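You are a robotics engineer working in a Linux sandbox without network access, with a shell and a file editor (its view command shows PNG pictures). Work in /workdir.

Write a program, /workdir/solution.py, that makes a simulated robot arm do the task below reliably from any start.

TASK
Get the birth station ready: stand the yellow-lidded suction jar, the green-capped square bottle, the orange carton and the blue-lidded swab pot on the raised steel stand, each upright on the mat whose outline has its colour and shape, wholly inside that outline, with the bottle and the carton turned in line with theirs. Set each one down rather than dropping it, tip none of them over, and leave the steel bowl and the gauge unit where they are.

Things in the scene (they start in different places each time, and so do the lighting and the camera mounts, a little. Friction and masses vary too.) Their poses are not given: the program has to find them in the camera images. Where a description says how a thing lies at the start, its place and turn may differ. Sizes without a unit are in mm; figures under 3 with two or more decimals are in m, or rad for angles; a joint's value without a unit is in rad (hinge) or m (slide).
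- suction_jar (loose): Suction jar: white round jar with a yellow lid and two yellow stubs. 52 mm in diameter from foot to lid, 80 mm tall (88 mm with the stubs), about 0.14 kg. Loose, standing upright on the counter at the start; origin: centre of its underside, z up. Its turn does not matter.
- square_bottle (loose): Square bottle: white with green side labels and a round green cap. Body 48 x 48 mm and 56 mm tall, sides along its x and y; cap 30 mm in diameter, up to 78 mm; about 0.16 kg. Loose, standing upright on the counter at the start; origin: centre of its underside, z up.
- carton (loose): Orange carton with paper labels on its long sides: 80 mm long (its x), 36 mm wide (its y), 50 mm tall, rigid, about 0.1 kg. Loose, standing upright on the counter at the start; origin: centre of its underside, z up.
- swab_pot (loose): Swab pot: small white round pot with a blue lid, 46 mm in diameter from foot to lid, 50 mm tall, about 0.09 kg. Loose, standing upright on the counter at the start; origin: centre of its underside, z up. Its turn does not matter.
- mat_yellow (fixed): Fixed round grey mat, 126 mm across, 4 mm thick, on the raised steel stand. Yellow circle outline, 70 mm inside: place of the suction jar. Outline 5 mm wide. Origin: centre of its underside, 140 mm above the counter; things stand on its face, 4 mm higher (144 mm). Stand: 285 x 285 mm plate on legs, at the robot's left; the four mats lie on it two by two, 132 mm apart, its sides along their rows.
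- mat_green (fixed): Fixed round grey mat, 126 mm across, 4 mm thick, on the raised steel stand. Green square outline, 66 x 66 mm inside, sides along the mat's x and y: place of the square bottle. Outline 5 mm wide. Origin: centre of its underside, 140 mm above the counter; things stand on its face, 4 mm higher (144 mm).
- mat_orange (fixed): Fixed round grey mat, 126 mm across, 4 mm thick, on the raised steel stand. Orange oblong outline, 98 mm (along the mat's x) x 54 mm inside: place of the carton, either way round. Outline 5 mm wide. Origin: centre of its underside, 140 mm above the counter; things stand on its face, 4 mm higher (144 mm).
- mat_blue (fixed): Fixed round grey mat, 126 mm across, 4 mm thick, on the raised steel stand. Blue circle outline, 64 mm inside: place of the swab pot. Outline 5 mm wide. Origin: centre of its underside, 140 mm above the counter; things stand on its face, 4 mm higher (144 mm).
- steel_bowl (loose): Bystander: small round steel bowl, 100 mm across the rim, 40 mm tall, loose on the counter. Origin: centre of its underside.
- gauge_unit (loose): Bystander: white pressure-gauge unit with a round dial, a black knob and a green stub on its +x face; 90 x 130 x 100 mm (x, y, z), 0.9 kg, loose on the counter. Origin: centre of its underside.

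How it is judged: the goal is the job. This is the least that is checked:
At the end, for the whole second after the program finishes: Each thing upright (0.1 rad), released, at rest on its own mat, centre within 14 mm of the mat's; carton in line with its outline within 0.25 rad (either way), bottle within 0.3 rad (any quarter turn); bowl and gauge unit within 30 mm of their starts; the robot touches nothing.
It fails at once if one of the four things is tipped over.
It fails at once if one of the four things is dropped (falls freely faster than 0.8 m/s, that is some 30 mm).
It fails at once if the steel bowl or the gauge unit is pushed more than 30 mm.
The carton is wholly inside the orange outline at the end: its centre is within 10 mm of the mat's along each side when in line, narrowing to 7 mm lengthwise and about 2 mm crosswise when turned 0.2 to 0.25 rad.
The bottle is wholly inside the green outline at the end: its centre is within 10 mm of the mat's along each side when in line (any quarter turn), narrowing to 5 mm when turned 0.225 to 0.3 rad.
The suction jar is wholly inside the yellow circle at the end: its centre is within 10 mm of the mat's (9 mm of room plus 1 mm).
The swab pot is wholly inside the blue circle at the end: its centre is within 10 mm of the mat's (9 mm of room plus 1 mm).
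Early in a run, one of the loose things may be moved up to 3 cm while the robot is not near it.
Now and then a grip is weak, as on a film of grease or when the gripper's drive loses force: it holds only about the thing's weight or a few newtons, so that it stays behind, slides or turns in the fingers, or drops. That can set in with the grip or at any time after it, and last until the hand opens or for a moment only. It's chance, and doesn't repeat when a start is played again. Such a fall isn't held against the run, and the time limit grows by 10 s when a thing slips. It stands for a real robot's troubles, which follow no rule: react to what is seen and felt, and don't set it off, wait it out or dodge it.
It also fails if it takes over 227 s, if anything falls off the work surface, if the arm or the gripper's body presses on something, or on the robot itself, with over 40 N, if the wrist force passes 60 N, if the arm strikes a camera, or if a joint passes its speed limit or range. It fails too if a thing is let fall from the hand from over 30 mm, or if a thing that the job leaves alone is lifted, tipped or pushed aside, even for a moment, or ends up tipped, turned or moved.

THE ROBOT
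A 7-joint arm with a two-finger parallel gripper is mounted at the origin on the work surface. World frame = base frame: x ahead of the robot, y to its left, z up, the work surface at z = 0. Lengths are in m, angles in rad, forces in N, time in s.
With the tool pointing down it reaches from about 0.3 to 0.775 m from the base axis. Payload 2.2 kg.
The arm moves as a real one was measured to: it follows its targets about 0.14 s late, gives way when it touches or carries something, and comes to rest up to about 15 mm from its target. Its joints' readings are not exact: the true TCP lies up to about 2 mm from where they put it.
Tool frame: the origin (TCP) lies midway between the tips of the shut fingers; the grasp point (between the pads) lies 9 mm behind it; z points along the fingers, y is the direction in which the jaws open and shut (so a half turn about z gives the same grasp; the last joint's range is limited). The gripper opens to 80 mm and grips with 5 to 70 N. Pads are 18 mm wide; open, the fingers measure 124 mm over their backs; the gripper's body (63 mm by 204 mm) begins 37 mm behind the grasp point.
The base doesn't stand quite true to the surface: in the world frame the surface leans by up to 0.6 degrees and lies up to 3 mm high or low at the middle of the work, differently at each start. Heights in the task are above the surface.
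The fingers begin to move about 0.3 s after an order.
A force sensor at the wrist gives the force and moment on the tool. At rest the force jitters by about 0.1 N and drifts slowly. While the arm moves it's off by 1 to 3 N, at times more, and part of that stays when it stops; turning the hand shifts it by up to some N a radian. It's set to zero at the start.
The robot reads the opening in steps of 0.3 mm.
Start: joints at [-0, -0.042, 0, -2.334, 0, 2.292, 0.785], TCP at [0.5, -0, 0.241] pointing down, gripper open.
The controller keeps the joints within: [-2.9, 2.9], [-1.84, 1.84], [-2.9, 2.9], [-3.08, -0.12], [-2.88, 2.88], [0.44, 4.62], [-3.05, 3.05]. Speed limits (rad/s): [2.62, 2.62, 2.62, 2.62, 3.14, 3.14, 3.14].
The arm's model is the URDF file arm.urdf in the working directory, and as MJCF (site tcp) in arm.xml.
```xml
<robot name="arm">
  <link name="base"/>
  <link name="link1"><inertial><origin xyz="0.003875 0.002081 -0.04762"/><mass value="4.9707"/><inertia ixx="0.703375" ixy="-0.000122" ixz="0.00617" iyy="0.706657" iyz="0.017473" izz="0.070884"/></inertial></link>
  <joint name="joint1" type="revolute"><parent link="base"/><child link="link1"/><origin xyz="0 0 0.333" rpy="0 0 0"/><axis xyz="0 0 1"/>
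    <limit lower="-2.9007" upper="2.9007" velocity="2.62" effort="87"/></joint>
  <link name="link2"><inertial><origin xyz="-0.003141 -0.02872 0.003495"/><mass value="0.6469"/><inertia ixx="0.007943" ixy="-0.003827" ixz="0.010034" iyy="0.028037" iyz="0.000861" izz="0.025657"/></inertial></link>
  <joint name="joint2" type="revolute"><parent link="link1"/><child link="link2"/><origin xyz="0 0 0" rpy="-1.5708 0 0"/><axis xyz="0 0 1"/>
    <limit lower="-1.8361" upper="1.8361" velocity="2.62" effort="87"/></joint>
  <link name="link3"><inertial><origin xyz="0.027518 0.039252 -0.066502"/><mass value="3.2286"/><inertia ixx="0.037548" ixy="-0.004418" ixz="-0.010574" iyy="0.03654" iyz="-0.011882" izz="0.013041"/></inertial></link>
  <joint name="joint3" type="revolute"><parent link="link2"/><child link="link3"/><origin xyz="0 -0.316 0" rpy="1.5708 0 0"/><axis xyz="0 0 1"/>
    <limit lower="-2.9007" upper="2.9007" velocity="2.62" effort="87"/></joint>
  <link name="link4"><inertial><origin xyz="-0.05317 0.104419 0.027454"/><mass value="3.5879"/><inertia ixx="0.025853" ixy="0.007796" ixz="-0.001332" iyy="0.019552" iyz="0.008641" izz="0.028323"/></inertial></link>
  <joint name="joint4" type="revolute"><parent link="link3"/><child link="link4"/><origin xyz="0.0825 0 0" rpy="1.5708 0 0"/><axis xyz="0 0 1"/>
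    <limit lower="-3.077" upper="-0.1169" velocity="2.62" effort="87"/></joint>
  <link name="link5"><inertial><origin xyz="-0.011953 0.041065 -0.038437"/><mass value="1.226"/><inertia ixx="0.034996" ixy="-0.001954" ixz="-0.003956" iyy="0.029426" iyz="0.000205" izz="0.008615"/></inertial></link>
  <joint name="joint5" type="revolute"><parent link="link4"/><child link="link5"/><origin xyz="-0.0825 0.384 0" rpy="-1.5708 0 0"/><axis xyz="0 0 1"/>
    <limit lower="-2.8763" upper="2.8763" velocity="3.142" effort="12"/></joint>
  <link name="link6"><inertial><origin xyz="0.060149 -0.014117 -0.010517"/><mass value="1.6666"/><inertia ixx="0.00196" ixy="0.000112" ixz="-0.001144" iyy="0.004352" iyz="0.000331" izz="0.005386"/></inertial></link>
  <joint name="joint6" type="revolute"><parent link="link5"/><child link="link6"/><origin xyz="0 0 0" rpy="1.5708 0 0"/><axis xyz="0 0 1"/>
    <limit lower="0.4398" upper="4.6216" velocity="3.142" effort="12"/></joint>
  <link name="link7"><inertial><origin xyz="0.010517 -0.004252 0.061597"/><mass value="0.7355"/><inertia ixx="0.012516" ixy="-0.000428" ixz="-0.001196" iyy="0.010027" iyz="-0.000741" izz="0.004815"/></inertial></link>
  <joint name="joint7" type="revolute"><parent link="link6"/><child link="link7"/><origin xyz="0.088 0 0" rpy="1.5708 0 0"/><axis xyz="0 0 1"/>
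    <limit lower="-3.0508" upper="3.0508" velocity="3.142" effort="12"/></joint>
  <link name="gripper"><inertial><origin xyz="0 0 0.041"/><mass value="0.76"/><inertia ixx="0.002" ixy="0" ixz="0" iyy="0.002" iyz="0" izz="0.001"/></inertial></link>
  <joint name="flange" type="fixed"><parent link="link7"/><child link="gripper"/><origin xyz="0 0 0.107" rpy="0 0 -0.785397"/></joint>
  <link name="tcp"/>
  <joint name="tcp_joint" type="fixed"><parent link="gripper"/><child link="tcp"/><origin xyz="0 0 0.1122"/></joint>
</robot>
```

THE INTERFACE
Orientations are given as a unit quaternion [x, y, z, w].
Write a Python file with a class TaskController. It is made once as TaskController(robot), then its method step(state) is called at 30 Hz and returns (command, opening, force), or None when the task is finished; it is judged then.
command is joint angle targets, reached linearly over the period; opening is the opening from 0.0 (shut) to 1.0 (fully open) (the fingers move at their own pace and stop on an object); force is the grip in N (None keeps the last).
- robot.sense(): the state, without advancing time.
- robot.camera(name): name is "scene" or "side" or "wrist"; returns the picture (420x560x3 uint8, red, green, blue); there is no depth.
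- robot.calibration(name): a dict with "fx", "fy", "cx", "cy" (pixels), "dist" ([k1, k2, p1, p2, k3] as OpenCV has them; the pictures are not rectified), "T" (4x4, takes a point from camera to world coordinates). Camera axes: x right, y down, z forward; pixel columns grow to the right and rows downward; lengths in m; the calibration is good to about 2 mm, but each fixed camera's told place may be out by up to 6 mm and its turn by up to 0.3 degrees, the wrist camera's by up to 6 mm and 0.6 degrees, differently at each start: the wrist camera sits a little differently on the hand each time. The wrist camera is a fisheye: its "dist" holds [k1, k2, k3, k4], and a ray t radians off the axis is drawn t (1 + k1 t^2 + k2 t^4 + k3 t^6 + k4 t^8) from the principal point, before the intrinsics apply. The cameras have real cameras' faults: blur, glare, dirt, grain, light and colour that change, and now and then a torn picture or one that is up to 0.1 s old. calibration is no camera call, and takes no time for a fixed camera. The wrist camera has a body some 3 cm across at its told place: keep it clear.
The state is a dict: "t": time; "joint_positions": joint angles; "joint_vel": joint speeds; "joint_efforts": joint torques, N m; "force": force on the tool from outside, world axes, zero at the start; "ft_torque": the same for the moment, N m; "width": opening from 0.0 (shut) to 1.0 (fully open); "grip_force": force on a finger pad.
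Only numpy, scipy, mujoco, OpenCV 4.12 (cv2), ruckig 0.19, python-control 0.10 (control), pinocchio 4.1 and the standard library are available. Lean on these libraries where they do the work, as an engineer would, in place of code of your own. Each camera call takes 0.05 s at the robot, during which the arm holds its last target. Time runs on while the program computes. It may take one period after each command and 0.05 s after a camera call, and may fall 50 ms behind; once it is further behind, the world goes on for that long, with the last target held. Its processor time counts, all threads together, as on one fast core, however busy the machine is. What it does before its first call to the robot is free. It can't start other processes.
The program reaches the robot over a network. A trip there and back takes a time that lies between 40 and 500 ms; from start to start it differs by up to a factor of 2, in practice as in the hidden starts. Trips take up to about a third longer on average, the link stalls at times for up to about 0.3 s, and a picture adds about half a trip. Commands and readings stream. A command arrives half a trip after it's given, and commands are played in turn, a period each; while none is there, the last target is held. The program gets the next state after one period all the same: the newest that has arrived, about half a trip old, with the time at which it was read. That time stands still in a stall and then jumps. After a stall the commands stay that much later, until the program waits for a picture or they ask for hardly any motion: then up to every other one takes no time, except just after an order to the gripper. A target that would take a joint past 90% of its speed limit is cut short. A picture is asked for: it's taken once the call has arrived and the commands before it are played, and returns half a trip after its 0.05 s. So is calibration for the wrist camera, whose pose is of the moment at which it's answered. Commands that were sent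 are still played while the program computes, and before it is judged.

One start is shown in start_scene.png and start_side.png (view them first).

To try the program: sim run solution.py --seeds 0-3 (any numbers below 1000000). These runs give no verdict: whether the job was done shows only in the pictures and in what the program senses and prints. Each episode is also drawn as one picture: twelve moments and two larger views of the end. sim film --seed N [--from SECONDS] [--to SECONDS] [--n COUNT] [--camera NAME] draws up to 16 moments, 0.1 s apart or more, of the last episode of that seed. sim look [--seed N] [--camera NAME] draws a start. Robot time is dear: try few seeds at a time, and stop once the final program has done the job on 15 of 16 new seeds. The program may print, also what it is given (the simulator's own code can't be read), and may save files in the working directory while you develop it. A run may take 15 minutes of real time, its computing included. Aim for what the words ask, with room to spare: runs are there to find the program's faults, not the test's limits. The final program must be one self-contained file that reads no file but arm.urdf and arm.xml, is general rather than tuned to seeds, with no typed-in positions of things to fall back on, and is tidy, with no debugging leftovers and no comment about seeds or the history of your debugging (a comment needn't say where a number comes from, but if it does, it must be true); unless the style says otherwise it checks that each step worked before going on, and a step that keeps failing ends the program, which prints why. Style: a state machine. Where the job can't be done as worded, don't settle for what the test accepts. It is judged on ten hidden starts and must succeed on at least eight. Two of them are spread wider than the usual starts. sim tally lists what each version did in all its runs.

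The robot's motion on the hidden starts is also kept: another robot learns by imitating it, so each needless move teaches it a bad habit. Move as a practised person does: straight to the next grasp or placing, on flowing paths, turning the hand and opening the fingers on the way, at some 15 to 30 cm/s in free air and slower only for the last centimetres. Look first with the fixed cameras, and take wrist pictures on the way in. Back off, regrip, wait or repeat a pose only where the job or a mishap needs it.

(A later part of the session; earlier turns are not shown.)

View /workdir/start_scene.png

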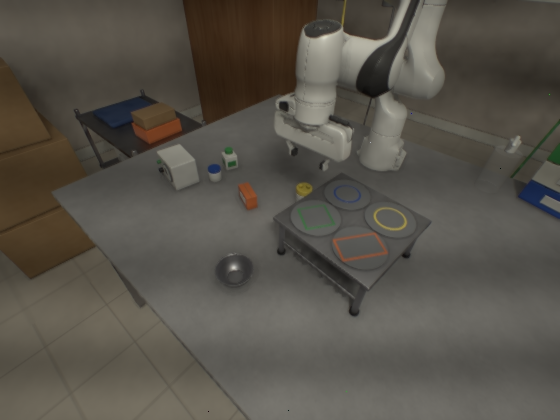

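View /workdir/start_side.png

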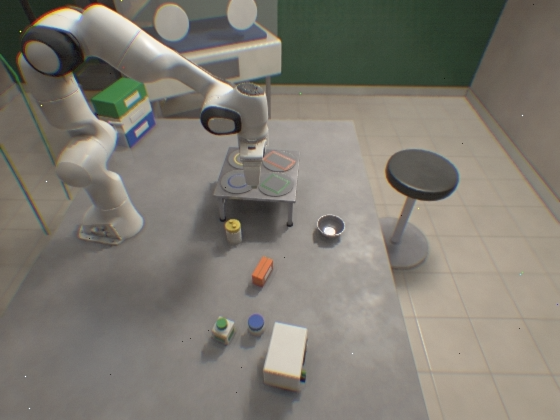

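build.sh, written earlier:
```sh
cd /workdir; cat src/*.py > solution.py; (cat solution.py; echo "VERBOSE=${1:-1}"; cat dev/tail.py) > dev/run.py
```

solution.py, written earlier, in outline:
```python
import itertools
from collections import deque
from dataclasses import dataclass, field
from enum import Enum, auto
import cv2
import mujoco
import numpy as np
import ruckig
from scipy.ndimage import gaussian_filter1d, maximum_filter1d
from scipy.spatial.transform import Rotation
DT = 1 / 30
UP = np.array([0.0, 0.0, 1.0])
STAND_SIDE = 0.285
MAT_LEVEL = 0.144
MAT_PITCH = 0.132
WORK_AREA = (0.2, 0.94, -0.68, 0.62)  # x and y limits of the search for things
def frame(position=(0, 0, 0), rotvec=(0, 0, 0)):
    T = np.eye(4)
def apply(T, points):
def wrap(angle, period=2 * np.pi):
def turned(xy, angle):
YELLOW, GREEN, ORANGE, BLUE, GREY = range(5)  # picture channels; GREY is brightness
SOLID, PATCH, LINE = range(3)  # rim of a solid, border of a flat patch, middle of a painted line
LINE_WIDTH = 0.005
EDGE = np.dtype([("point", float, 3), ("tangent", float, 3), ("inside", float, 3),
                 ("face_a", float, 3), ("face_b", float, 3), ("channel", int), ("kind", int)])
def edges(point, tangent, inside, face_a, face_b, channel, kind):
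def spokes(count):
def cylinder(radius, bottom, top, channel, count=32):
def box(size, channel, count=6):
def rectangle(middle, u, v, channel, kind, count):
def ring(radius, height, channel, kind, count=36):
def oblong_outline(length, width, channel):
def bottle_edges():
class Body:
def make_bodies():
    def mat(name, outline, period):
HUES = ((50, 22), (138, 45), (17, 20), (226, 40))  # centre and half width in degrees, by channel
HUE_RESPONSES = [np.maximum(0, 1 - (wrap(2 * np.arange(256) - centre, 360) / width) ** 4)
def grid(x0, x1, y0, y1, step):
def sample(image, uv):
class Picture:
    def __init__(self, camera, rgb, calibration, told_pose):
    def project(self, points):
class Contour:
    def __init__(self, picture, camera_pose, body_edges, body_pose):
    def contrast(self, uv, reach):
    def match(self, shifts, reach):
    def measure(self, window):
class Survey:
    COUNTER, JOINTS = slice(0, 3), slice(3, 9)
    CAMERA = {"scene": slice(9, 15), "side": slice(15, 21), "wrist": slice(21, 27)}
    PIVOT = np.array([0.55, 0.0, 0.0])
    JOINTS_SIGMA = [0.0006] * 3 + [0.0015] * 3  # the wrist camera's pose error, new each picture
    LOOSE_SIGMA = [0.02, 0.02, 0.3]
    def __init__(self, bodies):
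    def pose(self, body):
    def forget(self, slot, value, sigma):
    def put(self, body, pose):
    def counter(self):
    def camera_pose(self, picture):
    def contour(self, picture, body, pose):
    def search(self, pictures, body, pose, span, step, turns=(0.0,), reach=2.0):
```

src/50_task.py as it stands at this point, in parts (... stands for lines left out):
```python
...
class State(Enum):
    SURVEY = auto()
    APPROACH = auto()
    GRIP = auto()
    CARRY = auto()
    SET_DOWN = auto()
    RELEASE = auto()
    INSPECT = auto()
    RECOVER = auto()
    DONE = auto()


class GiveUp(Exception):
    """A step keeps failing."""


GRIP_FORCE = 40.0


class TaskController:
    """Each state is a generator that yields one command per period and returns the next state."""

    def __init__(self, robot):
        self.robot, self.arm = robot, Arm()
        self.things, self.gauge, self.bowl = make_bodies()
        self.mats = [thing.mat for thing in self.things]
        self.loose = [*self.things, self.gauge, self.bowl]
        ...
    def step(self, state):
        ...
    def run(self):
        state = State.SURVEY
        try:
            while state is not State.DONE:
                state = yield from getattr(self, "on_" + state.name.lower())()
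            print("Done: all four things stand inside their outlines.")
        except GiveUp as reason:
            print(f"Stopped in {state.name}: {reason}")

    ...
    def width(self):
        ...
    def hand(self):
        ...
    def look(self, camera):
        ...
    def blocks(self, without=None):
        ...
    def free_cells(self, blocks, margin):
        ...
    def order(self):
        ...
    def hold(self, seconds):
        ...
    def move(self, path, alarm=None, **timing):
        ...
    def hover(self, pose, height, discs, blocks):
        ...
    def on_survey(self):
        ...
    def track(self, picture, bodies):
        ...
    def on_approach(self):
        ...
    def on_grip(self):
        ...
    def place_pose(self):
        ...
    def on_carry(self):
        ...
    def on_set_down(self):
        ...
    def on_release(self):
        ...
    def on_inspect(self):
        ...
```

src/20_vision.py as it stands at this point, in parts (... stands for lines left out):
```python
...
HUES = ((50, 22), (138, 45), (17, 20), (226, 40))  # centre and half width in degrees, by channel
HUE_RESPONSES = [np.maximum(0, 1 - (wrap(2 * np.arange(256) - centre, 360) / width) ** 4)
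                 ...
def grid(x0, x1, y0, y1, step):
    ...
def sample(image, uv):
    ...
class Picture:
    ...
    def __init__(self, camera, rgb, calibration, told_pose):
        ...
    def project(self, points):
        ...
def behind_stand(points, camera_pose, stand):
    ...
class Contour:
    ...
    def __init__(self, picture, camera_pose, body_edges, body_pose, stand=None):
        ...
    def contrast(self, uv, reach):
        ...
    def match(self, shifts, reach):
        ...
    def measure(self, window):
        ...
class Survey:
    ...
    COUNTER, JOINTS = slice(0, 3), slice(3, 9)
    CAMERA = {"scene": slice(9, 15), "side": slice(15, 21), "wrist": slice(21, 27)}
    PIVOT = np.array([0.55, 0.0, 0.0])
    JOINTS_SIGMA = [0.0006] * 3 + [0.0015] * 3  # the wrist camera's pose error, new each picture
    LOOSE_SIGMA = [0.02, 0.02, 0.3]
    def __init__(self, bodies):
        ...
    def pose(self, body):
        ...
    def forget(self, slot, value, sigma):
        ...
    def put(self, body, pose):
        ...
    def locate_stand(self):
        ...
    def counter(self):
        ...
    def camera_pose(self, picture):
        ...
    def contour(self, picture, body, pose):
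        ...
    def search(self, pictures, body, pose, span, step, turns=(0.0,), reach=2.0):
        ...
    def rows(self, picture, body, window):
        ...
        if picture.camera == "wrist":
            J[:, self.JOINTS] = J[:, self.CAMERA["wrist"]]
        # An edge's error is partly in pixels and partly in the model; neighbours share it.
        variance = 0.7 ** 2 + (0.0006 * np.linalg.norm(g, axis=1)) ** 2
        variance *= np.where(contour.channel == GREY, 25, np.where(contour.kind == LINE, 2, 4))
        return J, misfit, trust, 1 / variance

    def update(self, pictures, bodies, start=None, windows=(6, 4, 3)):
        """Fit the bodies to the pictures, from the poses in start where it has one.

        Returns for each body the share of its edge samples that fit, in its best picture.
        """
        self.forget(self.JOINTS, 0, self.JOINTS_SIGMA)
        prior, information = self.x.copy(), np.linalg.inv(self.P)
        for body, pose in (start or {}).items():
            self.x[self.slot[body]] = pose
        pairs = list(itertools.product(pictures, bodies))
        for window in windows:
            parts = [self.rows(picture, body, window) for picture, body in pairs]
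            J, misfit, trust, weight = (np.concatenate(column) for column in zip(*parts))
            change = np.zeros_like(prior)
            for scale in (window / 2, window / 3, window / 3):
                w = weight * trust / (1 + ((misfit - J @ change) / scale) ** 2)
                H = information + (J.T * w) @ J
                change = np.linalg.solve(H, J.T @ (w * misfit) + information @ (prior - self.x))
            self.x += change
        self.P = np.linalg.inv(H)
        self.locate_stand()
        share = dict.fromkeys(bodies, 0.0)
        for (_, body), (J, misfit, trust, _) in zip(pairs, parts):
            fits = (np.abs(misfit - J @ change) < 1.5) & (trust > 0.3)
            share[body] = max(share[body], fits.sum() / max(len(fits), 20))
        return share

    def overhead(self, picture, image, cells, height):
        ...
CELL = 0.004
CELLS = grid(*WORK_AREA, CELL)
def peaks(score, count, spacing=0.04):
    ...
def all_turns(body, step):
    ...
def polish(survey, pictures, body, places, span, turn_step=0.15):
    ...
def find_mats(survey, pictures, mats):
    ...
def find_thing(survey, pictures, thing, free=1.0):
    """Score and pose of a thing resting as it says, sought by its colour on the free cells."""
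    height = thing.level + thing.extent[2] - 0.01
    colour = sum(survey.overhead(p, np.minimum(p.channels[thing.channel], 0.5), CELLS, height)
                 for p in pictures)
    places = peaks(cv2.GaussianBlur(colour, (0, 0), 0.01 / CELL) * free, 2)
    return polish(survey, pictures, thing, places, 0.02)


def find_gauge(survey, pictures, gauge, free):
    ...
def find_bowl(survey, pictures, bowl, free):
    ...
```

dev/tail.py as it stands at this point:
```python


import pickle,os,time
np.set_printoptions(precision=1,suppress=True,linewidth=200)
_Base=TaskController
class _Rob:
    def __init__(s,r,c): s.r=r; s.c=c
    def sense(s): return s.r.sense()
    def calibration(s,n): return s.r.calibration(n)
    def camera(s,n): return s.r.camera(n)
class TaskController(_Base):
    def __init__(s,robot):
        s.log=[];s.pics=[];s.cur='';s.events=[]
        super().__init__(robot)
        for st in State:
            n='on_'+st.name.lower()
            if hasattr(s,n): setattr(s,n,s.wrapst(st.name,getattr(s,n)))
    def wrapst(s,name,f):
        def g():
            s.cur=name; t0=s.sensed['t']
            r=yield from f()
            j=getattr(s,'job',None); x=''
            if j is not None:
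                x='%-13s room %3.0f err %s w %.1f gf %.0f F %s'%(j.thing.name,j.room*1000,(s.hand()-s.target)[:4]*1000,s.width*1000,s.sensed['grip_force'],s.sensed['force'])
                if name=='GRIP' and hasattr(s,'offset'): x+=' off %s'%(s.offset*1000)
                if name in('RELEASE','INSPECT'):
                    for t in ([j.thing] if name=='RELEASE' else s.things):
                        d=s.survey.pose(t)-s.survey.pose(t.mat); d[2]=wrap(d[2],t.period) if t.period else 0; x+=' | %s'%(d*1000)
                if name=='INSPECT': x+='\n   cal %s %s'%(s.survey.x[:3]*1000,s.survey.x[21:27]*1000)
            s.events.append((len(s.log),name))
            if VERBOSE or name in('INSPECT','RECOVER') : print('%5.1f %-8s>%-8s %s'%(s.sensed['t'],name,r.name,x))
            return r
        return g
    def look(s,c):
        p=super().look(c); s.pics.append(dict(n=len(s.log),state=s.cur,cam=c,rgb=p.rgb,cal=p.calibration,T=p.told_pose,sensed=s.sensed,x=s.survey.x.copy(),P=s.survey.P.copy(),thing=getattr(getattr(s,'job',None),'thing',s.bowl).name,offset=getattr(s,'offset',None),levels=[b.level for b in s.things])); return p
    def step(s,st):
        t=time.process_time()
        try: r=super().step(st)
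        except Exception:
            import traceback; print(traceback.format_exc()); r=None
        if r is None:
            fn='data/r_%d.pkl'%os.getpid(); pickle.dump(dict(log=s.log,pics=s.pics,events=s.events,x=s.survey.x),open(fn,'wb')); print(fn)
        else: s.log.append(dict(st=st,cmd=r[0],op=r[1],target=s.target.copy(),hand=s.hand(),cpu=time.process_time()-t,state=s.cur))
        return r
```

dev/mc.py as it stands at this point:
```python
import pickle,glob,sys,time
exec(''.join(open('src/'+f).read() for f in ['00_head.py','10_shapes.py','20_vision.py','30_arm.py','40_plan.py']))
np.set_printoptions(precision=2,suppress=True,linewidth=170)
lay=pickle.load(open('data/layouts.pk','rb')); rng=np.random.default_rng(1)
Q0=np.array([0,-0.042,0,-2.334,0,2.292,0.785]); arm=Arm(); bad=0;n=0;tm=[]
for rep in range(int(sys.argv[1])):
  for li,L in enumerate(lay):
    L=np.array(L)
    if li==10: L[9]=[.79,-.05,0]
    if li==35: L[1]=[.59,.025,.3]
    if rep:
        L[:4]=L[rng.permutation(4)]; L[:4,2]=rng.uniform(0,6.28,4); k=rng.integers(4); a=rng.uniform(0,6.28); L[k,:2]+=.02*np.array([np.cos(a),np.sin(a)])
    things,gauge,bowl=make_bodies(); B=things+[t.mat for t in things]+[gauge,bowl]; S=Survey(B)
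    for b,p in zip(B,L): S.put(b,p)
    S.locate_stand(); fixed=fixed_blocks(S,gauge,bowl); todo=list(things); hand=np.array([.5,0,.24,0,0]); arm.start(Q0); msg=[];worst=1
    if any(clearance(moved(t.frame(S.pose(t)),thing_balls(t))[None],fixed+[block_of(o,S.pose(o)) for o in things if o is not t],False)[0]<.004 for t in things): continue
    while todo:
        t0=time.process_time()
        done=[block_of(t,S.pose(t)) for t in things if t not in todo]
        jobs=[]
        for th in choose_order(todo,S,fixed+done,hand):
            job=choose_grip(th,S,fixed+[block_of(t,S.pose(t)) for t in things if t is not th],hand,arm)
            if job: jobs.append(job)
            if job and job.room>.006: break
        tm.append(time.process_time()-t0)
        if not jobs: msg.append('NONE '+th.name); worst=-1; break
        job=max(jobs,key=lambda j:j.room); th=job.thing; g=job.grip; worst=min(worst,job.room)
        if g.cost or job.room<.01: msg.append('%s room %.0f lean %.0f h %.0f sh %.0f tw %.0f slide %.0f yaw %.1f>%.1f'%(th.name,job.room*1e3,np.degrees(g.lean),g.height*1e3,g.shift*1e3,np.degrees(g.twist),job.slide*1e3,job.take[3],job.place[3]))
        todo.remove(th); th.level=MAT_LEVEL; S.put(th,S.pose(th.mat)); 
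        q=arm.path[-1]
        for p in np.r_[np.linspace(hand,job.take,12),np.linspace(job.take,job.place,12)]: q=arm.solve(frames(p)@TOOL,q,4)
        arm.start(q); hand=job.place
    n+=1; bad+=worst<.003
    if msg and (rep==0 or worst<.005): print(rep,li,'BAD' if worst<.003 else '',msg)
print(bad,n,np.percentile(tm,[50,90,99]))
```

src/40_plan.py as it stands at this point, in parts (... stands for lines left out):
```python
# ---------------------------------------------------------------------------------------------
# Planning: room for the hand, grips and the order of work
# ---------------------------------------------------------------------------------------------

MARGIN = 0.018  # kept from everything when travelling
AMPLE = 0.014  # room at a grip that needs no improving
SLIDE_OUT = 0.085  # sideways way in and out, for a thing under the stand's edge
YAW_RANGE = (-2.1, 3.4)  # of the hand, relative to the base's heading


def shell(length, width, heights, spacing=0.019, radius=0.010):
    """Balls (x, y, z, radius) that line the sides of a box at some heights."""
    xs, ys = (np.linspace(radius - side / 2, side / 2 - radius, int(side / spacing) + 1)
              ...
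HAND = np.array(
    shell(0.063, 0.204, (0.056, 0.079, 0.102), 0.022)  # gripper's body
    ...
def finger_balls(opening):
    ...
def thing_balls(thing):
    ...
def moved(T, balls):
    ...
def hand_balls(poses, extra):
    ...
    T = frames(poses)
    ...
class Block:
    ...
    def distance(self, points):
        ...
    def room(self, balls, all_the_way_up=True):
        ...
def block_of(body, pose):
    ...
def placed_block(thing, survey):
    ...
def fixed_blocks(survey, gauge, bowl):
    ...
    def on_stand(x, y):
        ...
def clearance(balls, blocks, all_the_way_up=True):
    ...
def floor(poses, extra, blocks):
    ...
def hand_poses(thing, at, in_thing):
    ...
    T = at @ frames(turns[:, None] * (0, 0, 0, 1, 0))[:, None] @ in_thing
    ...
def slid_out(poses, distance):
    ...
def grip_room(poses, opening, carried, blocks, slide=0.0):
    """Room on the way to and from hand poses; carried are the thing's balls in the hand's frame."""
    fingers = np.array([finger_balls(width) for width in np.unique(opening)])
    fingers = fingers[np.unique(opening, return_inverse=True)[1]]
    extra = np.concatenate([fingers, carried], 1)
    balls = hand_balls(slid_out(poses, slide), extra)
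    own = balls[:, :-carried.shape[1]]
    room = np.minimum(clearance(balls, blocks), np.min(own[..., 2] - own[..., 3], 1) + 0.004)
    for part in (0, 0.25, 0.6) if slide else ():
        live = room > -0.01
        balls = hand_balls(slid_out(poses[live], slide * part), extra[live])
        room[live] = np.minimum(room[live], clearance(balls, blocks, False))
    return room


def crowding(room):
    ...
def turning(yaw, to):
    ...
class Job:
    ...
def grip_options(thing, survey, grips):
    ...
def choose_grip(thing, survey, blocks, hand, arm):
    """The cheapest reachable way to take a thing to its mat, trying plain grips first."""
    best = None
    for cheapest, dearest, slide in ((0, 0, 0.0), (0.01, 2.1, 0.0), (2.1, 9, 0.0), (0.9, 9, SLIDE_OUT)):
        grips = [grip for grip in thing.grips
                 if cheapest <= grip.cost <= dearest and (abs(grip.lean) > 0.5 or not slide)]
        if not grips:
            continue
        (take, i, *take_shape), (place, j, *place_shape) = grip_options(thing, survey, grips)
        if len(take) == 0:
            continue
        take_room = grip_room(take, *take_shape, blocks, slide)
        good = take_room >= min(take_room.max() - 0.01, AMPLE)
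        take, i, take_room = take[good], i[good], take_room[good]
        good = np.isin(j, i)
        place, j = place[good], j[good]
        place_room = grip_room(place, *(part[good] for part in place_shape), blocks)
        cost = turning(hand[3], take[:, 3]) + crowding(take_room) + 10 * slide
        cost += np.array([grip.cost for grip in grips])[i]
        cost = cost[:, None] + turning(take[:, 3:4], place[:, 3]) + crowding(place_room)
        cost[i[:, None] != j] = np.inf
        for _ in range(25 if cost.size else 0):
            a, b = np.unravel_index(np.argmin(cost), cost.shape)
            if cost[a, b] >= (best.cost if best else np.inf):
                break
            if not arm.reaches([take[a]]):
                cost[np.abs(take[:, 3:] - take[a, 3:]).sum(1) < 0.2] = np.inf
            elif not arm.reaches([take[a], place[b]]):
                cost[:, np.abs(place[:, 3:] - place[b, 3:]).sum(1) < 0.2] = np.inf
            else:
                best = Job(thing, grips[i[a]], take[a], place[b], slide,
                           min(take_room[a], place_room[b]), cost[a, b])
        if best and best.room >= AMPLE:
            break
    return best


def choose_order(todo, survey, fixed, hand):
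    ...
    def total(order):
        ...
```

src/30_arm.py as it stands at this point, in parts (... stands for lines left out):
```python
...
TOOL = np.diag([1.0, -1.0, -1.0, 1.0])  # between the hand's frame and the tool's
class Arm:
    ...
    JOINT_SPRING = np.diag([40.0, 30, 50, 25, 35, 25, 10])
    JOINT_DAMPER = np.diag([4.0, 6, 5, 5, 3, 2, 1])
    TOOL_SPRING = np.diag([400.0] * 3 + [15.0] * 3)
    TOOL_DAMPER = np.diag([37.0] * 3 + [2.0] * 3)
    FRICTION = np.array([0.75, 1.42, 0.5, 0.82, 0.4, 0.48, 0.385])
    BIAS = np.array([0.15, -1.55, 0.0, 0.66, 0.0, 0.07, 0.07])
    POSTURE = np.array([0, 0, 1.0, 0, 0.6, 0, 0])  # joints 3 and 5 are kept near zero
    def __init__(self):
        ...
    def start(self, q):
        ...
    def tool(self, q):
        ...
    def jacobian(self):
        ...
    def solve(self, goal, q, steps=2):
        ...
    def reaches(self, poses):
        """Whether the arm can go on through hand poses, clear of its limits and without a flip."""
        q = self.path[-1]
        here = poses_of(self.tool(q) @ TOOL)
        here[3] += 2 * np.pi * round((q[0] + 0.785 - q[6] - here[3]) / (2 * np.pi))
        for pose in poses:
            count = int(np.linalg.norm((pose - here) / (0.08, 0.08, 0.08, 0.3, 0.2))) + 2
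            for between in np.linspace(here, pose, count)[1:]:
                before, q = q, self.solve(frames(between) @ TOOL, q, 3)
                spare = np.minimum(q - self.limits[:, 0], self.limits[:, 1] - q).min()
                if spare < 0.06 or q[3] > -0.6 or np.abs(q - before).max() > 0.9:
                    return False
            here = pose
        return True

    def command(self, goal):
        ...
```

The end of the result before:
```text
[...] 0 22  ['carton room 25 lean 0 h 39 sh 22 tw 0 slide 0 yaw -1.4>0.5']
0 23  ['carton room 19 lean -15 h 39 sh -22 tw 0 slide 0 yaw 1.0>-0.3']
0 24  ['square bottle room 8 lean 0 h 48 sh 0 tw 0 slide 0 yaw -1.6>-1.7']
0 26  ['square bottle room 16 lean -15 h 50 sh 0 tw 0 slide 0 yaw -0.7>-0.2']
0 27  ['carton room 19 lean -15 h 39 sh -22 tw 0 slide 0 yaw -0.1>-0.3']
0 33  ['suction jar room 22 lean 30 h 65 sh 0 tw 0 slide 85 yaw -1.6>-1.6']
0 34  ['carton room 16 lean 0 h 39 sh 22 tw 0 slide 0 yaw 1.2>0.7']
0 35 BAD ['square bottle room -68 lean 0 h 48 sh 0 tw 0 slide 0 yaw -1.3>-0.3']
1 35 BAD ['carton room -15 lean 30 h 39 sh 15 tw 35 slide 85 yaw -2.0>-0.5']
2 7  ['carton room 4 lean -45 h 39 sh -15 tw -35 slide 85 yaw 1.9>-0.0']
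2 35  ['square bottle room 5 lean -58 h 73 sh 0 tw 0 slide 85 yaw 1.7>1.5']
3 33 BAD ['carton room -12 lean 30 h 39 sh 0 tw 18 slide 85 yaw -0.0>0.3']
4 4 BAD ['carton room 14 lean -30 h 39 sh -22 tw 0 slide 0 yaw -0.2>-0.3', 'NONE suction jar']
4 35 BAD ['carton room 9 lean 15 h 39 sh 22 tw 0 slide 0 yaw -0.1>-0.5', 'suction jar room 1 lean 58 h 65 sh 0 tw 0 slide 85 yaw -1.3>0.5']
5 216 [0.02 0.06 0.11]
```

```bash
cd /workdir; sed -i 's/SLIDE_OUT = 0.085 /SLIDE_OUT = 0.11 /; s/take_room.max() - 0.01, AMPLE/take_room.max() - 0.015, AMPLE/; s/for part in (0, 0.25, 0.6) if/for part in (0, 0.15, 0.35, 0.65) if/' src/40_plan.py; sed -i 's/q\[3\] > -0.6 /q[3] > -0.55 /' src/30_arm.py
cat >> src/20_vision.py <<'E'
def find_fallen(survey, pictures, thing):
    """Seek a thing upright or on its side, on the counter or the stand, and put it where it is."""
    on_stand = box_distance(CELLS, survey.stand, (STAND_SIDE, STAND_SIDE)) < 0
    found = []
    for rest in itertools.product((0.0, MAT_LEVEL), (False, True)):
        thing.level, thing.lying = rest
        found.append((*find_thing(survey, pictures, thing, on_stand if thing.level else 1.0), rest))
    _, pose, (thing.level, thing.lying) = max(found, key=lambda option: option[0])
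    survey.put(thing, pose)


def fit_held(picture, camera, thing, held, swing):
    """Refine a thing's frame in the hand. Returns it with the share of colour edges that fit.

    camera is the wrist camera's frame in the hand; swing is how far it may have turned in the jaws.
    """
    pivot = UP * GRASP_DEPTH
    stiffness = np.diag(np.array([0.005, 0.003, 0.008, swing, 0.05]) ** -2.0)
    total = np.zeros(5)
    for window in (14, 8, 5, 4):
        contour = Contour(picture, camera, thing.edges, held)
        misfit, trust = contour.measure(window)
        g, grey = contour.gradient, contour.channel == GREY
        J = np.c_[g, np.cross(contour.points - pivot, g)[:, 1],
                  np.cross(contour.points - held[:3, 3], g) @ held[:3, 2] * (thing.period > 0)]
        change = np.zeros(5)
        for scale in (window / 2, window / 3, window / 3):
            w = trust / np.where(grey, 16, 6) / (1 + ((misfit - J @ change) / scale) ** 2)
            change = np.linalg.solve(stiffness + (J.T * w) @ J, J.T @ (w * misfit) - stiffness @ total)
        total += change
        held = (frame(pivot + change[:3], (0, change[3], 0)) @ frame(-pivot) @ held
                @ frame(rotvec=UP * change[4]))
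    fits = (np.abs(misfit - J @ change) < 2.5) & (trust > 0.3)
    return held, fits[~grey].sum() / max((~grey).sum(), 16)


def find_held(picture, camera, thing, held):
    """Seek a thing that may have slid down or swung in the jaws."""
    shifts = grid(-0.012, 0.013, -0.004, 0.005, 0.002).reshape(-1, 2)
    shifts = np.insert(shifts, 1, 0, axis=1)
    best = (-np.inf, held)
    for slide, swing in itertools.product(np.arange(0, 0.041, 0.008), np.arange(-0.75, 0.8, 0.125)):
        tried = (frame(UP * GRASP_DEPTH, (0, swing, 0)) @ frame(-UP * GRASP_DEPTH) @ held
                 @ frame(-UP * slide))
        score = Contour(picture, camera, thing.edges, tried).match(shifts, 4.0) - 0.05 * abs(swing)
        if score.max() > best[0]:
            best = (score.max(), frame(shifts[np.argmax(score)]) @ tried)
    return fit_held(picture, camera, thing, best[1], 0.15)


E
cat > src/45_path.py <<'E'
# ---------------------------------------------------------------------------------------------
# Paths and their timing
# ---------------------------------------------------------------------------------------------

CRUISE = 0.28  # m/s in free air
CREEP = 0.03  # m/s at a touch
METRIC = np.array([1, 1, 1, 0.17, 0.3])  # turning and leaning count as moves at these radii


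def smoothstep(u):
    u = np.clip(u, 0, 1)
    return u * u * (3 - 2 * u)


def raised(pose, height):
    return pose + (0, 0, height, 0, 0)


def straight(start, end, direction=UP):
    """Path along a direction; whatever else differs between its ends is made up early on."""
    u = np.linspace(0, 1, 60)[:, None]
    along = np.r_[direction * ((end - start)[:3] @ direction), 0, 0]
    return start + along * u + (end - start - along) * smoothstep(u / 0.55)


def arch(start, end, extra, blocks, rise=0.0):
    """Quickest clear path that rises (at least by rise), swings over in one curve and comes down."""
    length = np.linalg.norm((end - start) * METRIC * (1, 1, 0, 1, 1))
    if length < 0.006:
        return straight(start, end)
    along = np.linspace(0, 1, 40)
    lowest = maximum_filter1d(floor(start + along[:, None] * (end - start), extra, blocks), 3)

    runs = np.array([0, 0.012, 0.025, 0.045, 0.07, 0.1, 0.135, 0.175, 0.22])
    lifts = np.array([0, 0.015, 0.035, 0.06, 0.09, 0.13, 0.2])
    za, zb, lift = (a.reshape(-1, 1) for a in np.meshgrid(start[2] + rise + runs, end[2] + runs, lifts))
    crest = np.maximum(za, zb) + lift

    def curve(u, za, zb, crest):
        return smoothstep(u), za * (1 - u) ** 3 + 3 * u * (1 - u) * crest + zb * u ** 3

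    s, z = curve(np.linspace(0, 1, 41), za, zb, crest)
    away = np.minimum(s, 1 - s) * length > 0.002
    shortfall = np.max((np.interp(s, along, lowest) - z) * away, 1)
    across = np.diff(s) * length
    climb = np.c_[za - start[2], np.diff(z), end[2] - zb]
    slope = np.arctan2(np.diff(z), across)
    bends = np.diff(np.c_[np.where(za > start[2], np.pi / 2, slope[:, :1]), slope,
                          np.where(zb > end[2], -np.pi / 2, slope[:, -1:])])
    i = np.argmin(np.hypot(np.r_[0, across, 0], climb).sum(1) + 0.05 * np.sum(bends ** 2, 1)
                  + 100 * np.maximum(shortfall, 0))

    s, z = curve(np.linspace(0, 1, 160), za[i], zb[i], crest[i])
    path = start + np.r_[0, s, 1][:, None] * (end - start)
    path[1:-1, 2] = z
    return path


class Motion:
    """A path with its timing: jerk-limited, and slower in bends and at a lift or a touch."""

    def __init__(self, path, top_speed=CRUISE, lift=False, creep=0.0):
        length = np.r_[0, np.cumsum(np.linalg.norm(np.diff(path, axis=0) * METRIC, axis=1) + 1e-9)]
        s = np.linspace(0, length[-1], max(int(length[-1] / 0.0007), 8))
        even = np.column_stack([np.interp(s, length, column) for column in path.T])
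        mirrored = np.pad(even, ((20, 20), (0, 0)), "reflect", reflect_type="odd")
        self.path = gaussian_filter1d(mirrored, 4, axis=0)[20:-20]

        bend = np.gradient(np.gradient(self.path * METRIC, s, axis=0), s, axis=0)
        limit = np.minimum(top_speed ** 2, 0.9 / (np.linalg.norm(bend, axis=1) + 1e-6))
        if lift:
            limit[s < 0.006] = 0.08 ** 2
        limit[s > s[-1] - creep] = CREEP ** 2
        ramp = 2 * 0.6 * s  # squared speed gained at 0.6 m/s2
        limit = np.minimum.accumulate(limit - ramp) + ramp
        limit = np.minimum.accumulate((limit + ramp)[::-1])[::-1] - ramp
        pace = gaussian_filter1d(1 / np.sqrt(limit), 5, mode="nearest")
        self.clock = np.r_[0, np.cumsum(np.diff(s) * (pace[1:] + pace[:-1]) / 2)]

        # Ruckig eases the path's own clock in and out.
        self.generator = ruckig.Ruckig(1, DT)
        self.input, self.output = ruckig.InputParameter(1), ruckig.OutputParameter(1)
        self.input.current_position, self.input.target_position = [0.0], [self.clock[-1]]
        self.input.max_velocity, self.input.max_acceleration = [1.0], [3.0]
        self.input.max_jerk = [14.0]
        self.finished, self.time_left = False, np.inf

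    def brake(self):
        self.input.control_interface = ruckig.ControlInterface.Velocity

    def advance(self):
        self.finished = self.generator.update(self.input, self.output) != ruckig.Result.Working
        self.output.pass_to_input(self.input)
        self.time_left = self.output.trajectory.duration - self.output.time
        now = self.output.new_position[0]
        return np.array([np.interp(now, self.clock, column) for column in self.path.T])


E
cat > src/50_task.py <<'E'
# ---------------------------------------------------------------------------------------------
# The task
# ---------------------------------------------------------------------------------------------

GRIP_FORCE = 40.0
FINGER_DELAY = 0.3
BUMP_FORCE = 9.0
SEEN = 0.5  # share of a body's edges that must fit a picture
LEAST_SLACK = 0.002  # between a thing and its outline
TRIES = 5  # of one step on one thing
LOOKOUTS = np.array([(0.48, -0.12, 0.30, 0, 0), (0.40, 0.14, 0.34, 0, 0), (0.45, -0.30, 0.30, 0, 0)])


class State(Enum):
    SURVEY = auto()  # find everything
    APPROACH = auto()  # choose the next thing, go above it and look at it
    GRIP = auto()
    CARRY = auto()  # take it above its mat and look at both
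    SET_DOWN = auto()
    RELEASE = auto()  # let go and check that it stands inside its outline
    SEARCH = auto()  # find things that have fallen or are not where they were
    INSPECT = auto()  # withdraw and check all four
    DONE = auto()


class GiveUp(Exception):
    """A step keeps failing."""


class TaskController:
    """Each state is a generator that yields one command per period and returns the next state."""

    def __init__(self, robot):
        self.robot, self.arm = robot, Arm()
        self.things, self.gauge, self.bowl = make_bodies()
        self.mats = [thing.mat for thing in self.things]
        self.survey = Survey([*self.things, self.gauge, self.bowl, *self.mats])
        self.todo, self.missing = list(self.things), []
        self.failures = Counter()
        self.forces = deque(maxlen=4)
        self.opening = FULL_OPENING
        self.sensed = self.calibrations = self.mount = self.trip = None
        self.target = self.counter = None  # the hand pose being sent, and the frame it is in
        self.job = self.held = self.gripped_width = None
        self.machine = self.run()

    def step(self, state):
        self.sensed = state
        self.forces.append(state["force"])
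        return next(self.machine, None)

    def run(self):
        state = State.SURVEY
        try:
            while state is not State.DONE:
                state = yield from getattr(self, "on_" + state.name.lower())()
            print("Done: all four things stand inside their outlines.")
        except GiveUp as reason:
            print(f"Stopped in {state.name}: {reason}.")

    def setback(self, trouble):
        """Report a failed step, and give up if it keeps failing."""
        self.failures[trouble] += 1
        if self.failures[trouble] >= TRIES:
            raise GiveUp(f"{trouble}, {TRIES} times")
        print(f"{self.sensed['t']:.1f} s: {trouble}")

    # --- what is felt and seen ---

    @property
    def width(self):
        return self.sensed["width"] * FULL_OPENING

    @property
    def force(self):
        return np.median(self.forces, axis=0)

    def hand(self):
        """The hand's frame as the joints tell it."""
        tool = self.arm.tool(self.sensed["joint_positions"])
        return np.linalg.inv(self.survey.counter()) @ tool @ TOOL

    def look(self, camera):
        rgb = self.robot.camera(camera)
        self.sensed = self.robot.sense()
        self.forces.extend([self.sensed["force"]] * 4)
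        calibration = self.calibrations[camera]
        pose = calibration["T"]
        if camera == "wrist":
            pose = self.arm.tool(self.sensed["joint_positions"]) @ self.mount
        return Picture(camera, rgb, calibration, pose)

    def blocks(self, without=None):
        return fixed_blocks(self.survey, self.gauge, self.bowl) + [
            block_of(thing, self.survey.pose(thing)) for thing in self.things
            if thing is not without and thing not in self.missing]

    def track(self, pictures, things):
        """Refit things near where they were, starting afresh any that has moved; return those seen."""
        survey, visible = self.survey, []
        for thing in things:
            pose = survey.pose(thing)
            here, _ = survey.search(pictures, thing, pose, 0.002, 0.002)
            score, found = survey.search(pictures, thing, pose, 0.036, 0.003, (-0.2, 0, 0.2))
            if score > max(0.25, 1.2 * here) and np.linalg.norm((found - pose)[:2]) > 0.004:
                survey.put(thing, polish(survey, pictures, thing, [found[:2]], 0.01)[1])
            if max(score, here) > 0.15:
                visible.append(thing)
        share = survey.update(pictures, [*visible, self.gauge, self.bowl, *self.mats])
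        return [thing for thing in visible if share[thing] >= SEEN]

    def measure_held(self, picture):
        """Update the frame of the thing in the hand; False if it can't be made out."""
        thing = self.job.thing
        camera = np.linalg.inv(self.hand()) @ self.survey.camera_pose(picture)
        held, share = fit_held(picture, camera, thing, self.held, 0.1)
        if share < 0.75:
            held, share = max((held, share), find_held(picture, camera, thing, self.held),
                              key=lambda fit: fit[1])
        if share < SEEN:
            return False
        if held[:3, 2] @ self.held[:3, 2] > np.cos(0.07):
            held, _ = fit_held(picture, camera, thing,
                               frame(held[:3, 3] - self.held[:3, 3]) @ self.held, 0.001)
        self.held = held
        return True

    def slack(self, thing):
        """Least distance from a thing to its outline; negative if it is not wholly inside."""
        if thing.lying or thing.level != MAT_LEVEL:
            return -np.inf
        pose, mat = self.survey.pose(thing), self.survey.pose(thing.mat)
        if not thing.period:
            return (thing.mat.size[0] - thing.size[0]) / 2 - np.linalg.norm((pose - mat)[:2])
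        corners = np.array([(1, 1), (1, -1), (-1, -1), (-1, 1)]) * thing.size[:2] / 2
        return -box_distance(pose[:2] + turned(corners, pose[2]), mat, thing.mat.size).max()

    def review(self):
        self.todo = [thing for thing in self.things if self.slack(thing) < LEAST_SLACK]

    # --- moves ---

    def command(self):
        goal = frames(self.target) @ TOOL
        goal[:3, 3] = (self.counter @ goal)[:3, 3]
        return self.arm.command(goal), self.opening / FULL_OPENING, GRIP_FORCE

    def hold(self, seconds, until=None):
        """Keep still for a time, or until a condition is met; return whether it was."""
        for _ in range(round(seconds / DT)):
            if until and until():
                return True
            yield self.command()
        return False

    def move(self, motion, alarm=None, on_the_way=None):
        """Follow a motion. If alarm() comes true, brake along it and return False."""
        completed, counter = True, self.survey.counter()
        while not motion.finished:
            if completed and alarm and alarm():
                motion.brake()
                completed = False
            self.target = motion.advance()
            self.counter += 0.2 * (counter - self.counter)
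            if completed and on_the_way:
                on_the_way(motion)
            yield self.command()
        return completed

    def wrist_picture(self):
        yield from self.hold(0.1)  # a picture may be this old
        return self.look("wrist")

    def hover(self, pose, height, extra, blocks):
        """A pose at least a height above another, with the travelling margin all round."""
        return raised(pose, max(height, floor(pose[None], extra, blocks)[0] + 0.002 - pose[2]))

    def open_fingers(self, opening):
        self.opening, self.arm.load = opening, 0.0
        if not (yield from self.hold(3.0, lambda: self.width > opening - 0.008)):
            raise GiveUp("the fingers don't open")

    def back_out(self):
        """Open and leave a grip that failed, the way the hand came."""
        yield from self.open_fingers(self.job.grip.opening)
        if self.job.slide:
            yield from self.move(Motion(np.array([self.target, self.way_in()]), 0.15))

    def way_in(self):
        return slid_out(self.job.take, self.job.slide)

    def place_pose(self):
        """The hand pose that stands the held thing on its mat, near the planned one."""
        thing, held = self.job.thing, self.held
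        mat = self.survey.pose(thing.mat)
        pose = np.r_[0, 0, 0, self.job.place[3], -np.arctan2(held[0, 2], held[2, 2])]
        if thing.period:
            T = frames(pose) @ held
            pose[3] += wrap(mat[2] - np.arctan2(T[1, 0], T[0, 0]), thing.period)
        pose[:3] = np.r_[mat[:2], MAT_LEVEL] - (frames(pose) @ held)[:3, 3]
        return pose

    # --- states ---

    def on_survey(self):
        survey = self.survey
        self.calibrations = {name: self.robot.calibration(name) for name in survey.CAMERA}
        q = self.sensed["joint_positions"]
        self.mount = np.linalg.inv(self.arm.tool(q)) @ self.calibrations["wrist"]["T"]
        self.arm.start(q)
        while True:
            pictures = [self.look("scene")]
            began = self.sensed["t"]
            pictures += [self.look("side"), self.look("wrist")]
            self.trip = ((self.sensed["t"] - began) / 2 - 0.05) / 1.5
            share = find_all(survey, pictures, self.things, self.gauge, self.bowl)
            unseen = [body for body in (*self.mats, self.gauge) if share[body] < SEEN]
            if not unseen:
                break
            self.setback(f"the {unseen[0].name} can't be made out")
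            self.survey = survey = Survey(list(survey.slot))
        self.target, self.counter = poses_of(self.hand()), survey.counter()
        self.missing = [thing for thing in self.things if share[thing] < SEEN]
        yield self.command()
        return State.SEARCH if self.missing else State.APPROACH

    def choose_job(self):
        fixed = fixed_blocks(self.survey, self.gauge, self.bowl) + [
            block_of(thing, self.survey.pose(thing)) for thing in self.things if thing not in self.todo]
        order = list(choose_order(self.todo, self.survey, fixed, self.target))
        if self.job and self.job.thing in order:
            order.sort(key=lambda thing: thing is not self.job.thing)
        jobs = []
        for thing in order:
            job = choose_grip(thing, self.survey, self.blocks(thing), self.target, self.arm)
            if job and job.room > 0.006:
                return job
            jobs += [job] if job and job.room > -0.005 else []
        if not jobs:
            raise GiveUp(f"the hand has no way to grip the {order[0].name}")
        return max(jobs, key=lambda job: job.room)

    def on_approach(self):
        self.job = job = self.choose_job()
        thing, start = job.thing, self.target
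        fingers = np.r_[finger_balls(self.opening), finger_balls(job.grip.opening)]
        height = 0.03 if job.slide else thing.level + thing.extent[2] + 0.04 - job.take[2]
        above = self.hover(self.way_in(), height, fingers, self.blocks())

        def shape_fingers(motion):
            if np.linalg.norm((self.target - start)[:2]) > 0.04 or motion.time_left < 0.6:
                self.opening = job.grip.opening

        yield from self.move(Motion(arch(start, above, fingers, self.blocks())), None, shape_fingers)
        planned = thing.frame(self.survey.pose(thing))
        loose = [other for other in self.todo if other.level == thing.level]
        seen = self.track([(yield from self.wrist_picture())], loose)
        hidden = [other for other in loose if other not in seen
                  and np.linalg.norm(self.survey.pose(other)[:2] - job.take[:2]) < 0.15]
        if hidden:
            seen += self.track([self.look("side")], hidden)
        if thing not in seen:
            self.setback(f"the {thing.name} is not where it was")
            self.missing = [thing]
            return State.SEARCH

        pose = self.survey.pose(thing)
        if thing.period and not thing.lying:
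            pose[2] -= thing.period * round((pose[2] - poses_of(planned)[3]) / thing.period)
        take = poses_of(thing.frame(pose) @ np.linalg.inv(planned) @ frames(job.take))
        take[3] = job.take[3] + wrap(take[3] - job.take[3])
        job.take = take
        carried = moved(np.linalg.inv(frames(take)) @ thing.frame(pose), thing_balls(thing))
        room = grip_room(take[None], [job.grip.opening], carried[None], self.blocks(thing), job.slide)
        if room[0] < min(job.room - 0.004, 0.006):
            self.setback(f"the {thing.name} needs another grip")
            return State.APPROACH
        return State.GRIP

    def on_grip(self):
        job, thing, at_rest = self.job, self.job.thing, self.force
        if job.slide:
            inward = (job.take - self.way_in())[:3] / job.slide
            low = raised(self.way_in(), 0.03)
            path = straight(low, job.take, inward)
            if self.target[2] > low[2] + 0.01:
                path = np.r_[straight(self.target, low), path]
            else:
                path = straight(self.target, job.take, inward)
        else:
            path = arch(self.target, job.take, finger_balls(self.opening), self.blocks())

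        def bumped():
            return np.linalg.norm(self.force - at_rest) > BUMP_FORCE

        def close_on_arrival(motion):
            if motion.time_left < FINGER_DELAY - 0.05:
                self.opening = 0.0

        def gripping():
            return self.sensed["grip_force"] > GRIP_FORCE / 2

        if not (yield from self.move(Motion(path, 0.2, creep=0.002), bumped, close_on_arrival)):
            self.setback(f"the hand met something on its way to the {thing.name}")
            yield from self.back_out()
            return State.APPROACH
        while not (yield from self.hold(1.4 * self.trip + 1.1, gripping)):
            self.setback(f"the grip on the {thing.name} is weak")
            yield from self.open_fingers(min(self.width + 0.014, FULL_OPENING))
            self.opening = 0.0
        yield from self.hold(2 * DT)
        if not -0.004 < self.width - job.grip.width < (0.03 if job.grip.twist else 0.004):
            self.setback(f"the fingers missed the {thing.name}")
            yield from self.back_out()
            return State.APPROACH

        # The jaws have centred the thing and squared it up; along them it is where it was seen.
        offset = (np.linalg.inv(self.hand()) @ frames(job.take))[:3, 3] * (1, 0, 1)
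        self.held = frame(offset) @ np.linalg.inv(job.grip.holding)
        self.gripped_width, self.arm.load = self.width, 9.81 * thing.mass
        return State.CARRY

    def grip_changed(self):
        return abs(self.width - self.gripped_width) > 0.003

    def lost(self):
        """The thing has left the fingers: go back to it if it stayed behind, or else seek it."""
        thing, hand = self.job.thing, self.hand()
        self.setback(f"the {thing.name} slipped out of the fingers")
        self.opening, self.arm.load = self.job.grip.opening, 0.0
        self.missing = [thing]
        return State.SEARCH

    def on_carry(self):
        job, thing = self.job, self.job.thing
        blocks, balls = self.blocks(thing), thing_balls(thing)
        sagging = np.r_[balls, balls - (0, 0, 0.014, 0)]  # leaves room for it to slide in the grip
        extra = np.r_[finger_balls(self.width), moved(self.held, sagging)]
        above = self.hover(self.place_pose(), 0.03, extra, blocks)
        lifting = np.linalg.norm((self.target - job.take)[:3]) < 0.02
        if lifting and job.slide:
            out = raised(self.way_in(), 0.008)
            path = np.r_[[self.target, raised(self.target, 0.005)], arch(out, above, extra, blocks, 0.01)]
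        else:
            path = arch(self.target, above, extra, blocks, 0.03 if lifting else 0.0)

        arrived = yield from self.move(Motion(path, lift=lifting), self.grip_changed)
        picture = yield from self.wrist_picture()
        if self.width < 0.005:
            return self.lost()
        self.gripped_width = self.width
        if arrived:
            self.survey.update([picture], self.mats)
        if not self.measure_held(picture) and not self.measure_held(self.look("wrist")):
            self.setback(f"the {thing.name} can't be made out in the hand")
        place = self.place_pose()
        if not arrived or np.linalg.norm((place - self.target) * METRIC * (1, 1, 0, 1, 1)) > 0.03:
            self.setback(f"the {thing.name} shifted in the fingers")
            return State.CARRY
        return State.SET_DOWN

    def on_set_down(self):
        thing, place, hanging = self.job.thing, self.place_pose(), self.force[2]

        def supported():
            near = self.hand()[2, 3] < place[2] + 0.006
            return self.force[2] - hanging > (1.6 if near else 4.0)

        def stop():
            return supported() or self.grip_changed()

        for press in (0.004, 0.010, 0.016):
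            path = straight(self.target, raised(place, -press))
            if (yield from self.move(Motion(path, 0.15, creep=0.009), stop)):
                yield from self.hold(1.4 * self.trip + 0.3, stop)
            if self.width < 0.005:
                return self.lost()
            if supported():
                return State.RELEASE
            if self.grip_changed():
                break
        self.setback(f"the {thing.name} didn't come to rest on its mat")
        self.gripped_width = self.width
        return State.CARRY

    def on_release(self):
        job, thing, survey = self.job, self.job.thing, self.survey
        self.opening, self.arm.load = job.grip.opening, 0.0
        yield from self.hold(FINGER_DELAY + 0.05)
        picture = yield from self.wrist_picture()
        yield from self.open_fingers(job.grip.opening)
        standing = self.hand() @ self.held
        thing.level, thing.lying = MAT_LEVEL, False
        survey.put(thing, np.r_[standing[:2, 3], np.arctan2(standing[1, 0], standing[0, 0])])
        share = survey.update([picture], [thing, *self.mats], windows=(14, 8, 4))
        if share[thing] < 0.3:
            self.setback(f"the {thing.name} can't be made out on its mat")
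            self.missing = [thing]
            yield from self.withdraw()
            return State.SEARCH
        self.review()
        if thing in self.todo:
            self.setback(f"the {thing.name} is not well inside its outline")
        return State.APPROACH if self.todo else State.INSPECT

    def withdraw(self):
        above = self.hover(self.target, 0.08, finger_balls(self.opening), self.blocks())
        yield from self.move(Motion(straight(self.target, above)))

    def on_search(self):
        for lookout in (None, *LOOKOUTS):
            if lookout is not None:
                path = arch(self.target, lookout, finger_balls(FULL_OPENING), self.blocks(), 0.03)
                yield from self.move(Motion(path))
            pictures = [(yield from self.wrist_picture()), self.look("scene"), self.look("side")]
            known = [thing for thing in self.things if thing not in self.missing]
            seen = self.track(pictures, known)
            self.missing += [thing for thing in known if thing not in seen]
            for thing in self.missing:
                find_fallen(self.survey, pictures, thing)
            share = self.survey.update(pictures, self.missing + self.mats)
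            self.missing = [thing for thing in self.missing if share[thing] < SEEN]
            if not self.missing:
                self.review()
                return State.APPROACH if self.todo else State.INSPECT
        raise GiveUp(f"the {self.missing[0].name} is nowhere to be seen")

    def on_inspect(self):
        yield from self.withdraw()
        pictures = [(yield from self.wrist_picture()), self.look("scene")]
        seen = self.track(pictures, self.things)
        if len(seen) < len(self.things):
            seen += self.track([self.look("side")], [t for t in self.things if t not in seen])
        self.missing = [thing for thing in self.things if thing not in seen]
        self.review()
        if self.missing or self.todo:
            self.setback(f"the {(self.missing + self.todo)[0].name} is not in its place")
            return State.SEARCH if self.missing else State.APPROACH
        return State.DONE
E
python - <<'E'
s=open('src/20_vision.py').read()
s=s.replace('''def find_fallen''','''def find_all(survey, pictures, things, gauge, bowl):
    """First look: put every body into the survey. Returns the share of each one's edges that fit."""
    mats = [thing.mat for thing in things]
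    for mat, pose in find_mats(survey, pictures, mats).items():
        survey.put(mat, pose)
    survey.locate_stand()
    free = box_distance(CELLS, survey.stand, (STAND_SIDE, STAND_SIDE)) > -0.02
    for thing in things:
        survey.put(thing, find_thing(survey, pictures, thing)[1])
        free &= box_distance(CELLS, survey.pose(thing), thing.size) > 0.03
    survey.put(gauge, find_gauge(survey, pictures, gauge, free))
    free &= box_distance(CELLS, survey.pose(gauge), gauge.size) > 0.03
    survey.put(bowl, find_bowl(survey, pictures, bowl, free))
    return survey.update(pictures, [*things, gauge, bowl, *mats], windows=(7, 4, 3))


def find_fallen''')
s=s.replace("bodies, start=None, windows","bodies, windows").replace('''        """Fit the bodies to the pictures, from the poses in start where it has one.
''','''        """Fit the bodies to the pictures, seeking edges within ever fewer pixels.
''').replace('''        for body, pose in (start or {}).items():
            self.x[self.slot[body]] = pose
''','')
s=s.replace("0.01 / CELL) * free, 2)","0.01 / CELL) * free, 3)")
open('src/20_vision.py','w').write(s)
s=open('dev/tail.py').read()
s=s.replace("(s.hand()-s.target)[:4]*1000","(poses_of(s.hand())-s.target)*1000").replace("hand=s.hand()","hand=poses_of(s.hand())")
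s=s.replace("if name=='GRIP' and hasattr(s,'offset'): x+=' off %s'%(s.offset*1000)","""if name=='APPROACH' and j.grip.cost: x+=' GRIP lean %.2f h %.3f sh %.3f tw %.2f slide %.2f'%(j.grip.lean,j.grip.height,j.grip.shift,j.grip.twist,j.slide)
                if name=='CARRY': D=s.held@j.grip.holding; x+=' held %s %s'%((s.held[:3,3]-np.linalg.inv(j.grip.holding)[:3,3])*1000,Rotation.from_matrix(D[:3,:3]).as_rotvec()*1000)""")
s=s.replace("offset=getattr(s,'offset',None)","held=s.held,hand=s.hand(),lying=[b.lying for b in s.things]").replace("getattr(getattr(s,'job',None),'thing',s.bowl)","getattr(s.job,'thing',s.bowl)").replace("'RECOVER'","'SEARCH'")
s=s.replace("if VERBOSE or name in","if VERBOSE or 'GRIP lean' in x or name in")
s=s.replace("fn='data/r_%d.pkl'%os.getpid();","""g=np.array([(l['st']['t'],l['st']['grip_force']) for l in s.log if l['state'] in('CARRY','SET_DOWN')]).reshape(-1,2); w=g[g[:,1]<30]
            if len(w): print('weak drive',w[[0,-1],0],len(w),w[:,1].min())
            fn='data/r_%d.pkl'%os.getpid();""")
open('dev/tail.py','w').write(s)
E
sh dev/build.sh
cat > dev/t5.py <<'E'
import pickle,glob,sys,time
from solution import *
np.set_printoptions(precision=0,suppress=True,linewidth=170)
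lay=[]
for f in sorted(glob.glob('data/p0_*'))+sorted(glob.glob('data/p2_*')):
    d=pickle.load(open(f,'rb')); t=time.process_time()
    pics=[Picture(c,d[c],d[c+'_cal'],d[c+'_cal']['T']) for c in('scene','side','wrist')]
    things,gauge,bowl=make_bodies(); B=things+[t.mat for t in things]+[gauge,bowl]; S=Survey(B)
    sh=find_all(S,pics,things,gauge,bowl); lay.append([S.pose(b) for b in B])
    print(f[5:12],'%.2f'%(time.process_time()-t),np.array(list(sh.values()))*100,S.pose(bowl)[:2]*1000,S.pose(gauge)[:2]*1000,'edge',np.array([box_distance(S.pose(t),S.stand,(.285,.285)) for t in things]).min().round(3))
old=pickle.load(open('data/layouts.pk','rb')); d=np.linalg.norm((np.array(old)-lay)[...,:2],axis=-1); print(np.argwhere(d>.003)); pickle.dump(lay,open('data/layouts.pk','wb'))
E
export OMP_NUM_THREADS=1 PYTHONPATH=.; python dev/t5.py; sed -i '/li==10/d;/li==35/d' dev/mc.py; python dev/mc.py 6 | tail -8
```

```text
Traceback (most recent call last):
  File "/workdir/dev/t5.py", line 2, in <module>
    from solution import *
  File "/workdir/solution.py", line 17, in <module>
    import cv2
ModuleNotFoundError: No module named 'cv2'
Traceback (most recent call last):
  File "/workdir/dev/mc.py", line 2, in <module>
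    exec(''.join(open('src/'+f).read() for f in ['00_head.py','10_shapes.py','20_vision.py','30_arm.py','40_plan.py']))
    ~~~~^^^^^^^^^^^^^^^^^^^^^^^^^^^^^^^^^^^^^^^^^^^^^^^^^^^^^^^^^^^^^^^^^^^^^^^^^^^^^^^^^^^^^^^^^^^^^^^^^^^^^^^^^^^^^^^
  File "<string>", line 17, in <module>
ModuleNotFoundError: No module named 'cv2'
```

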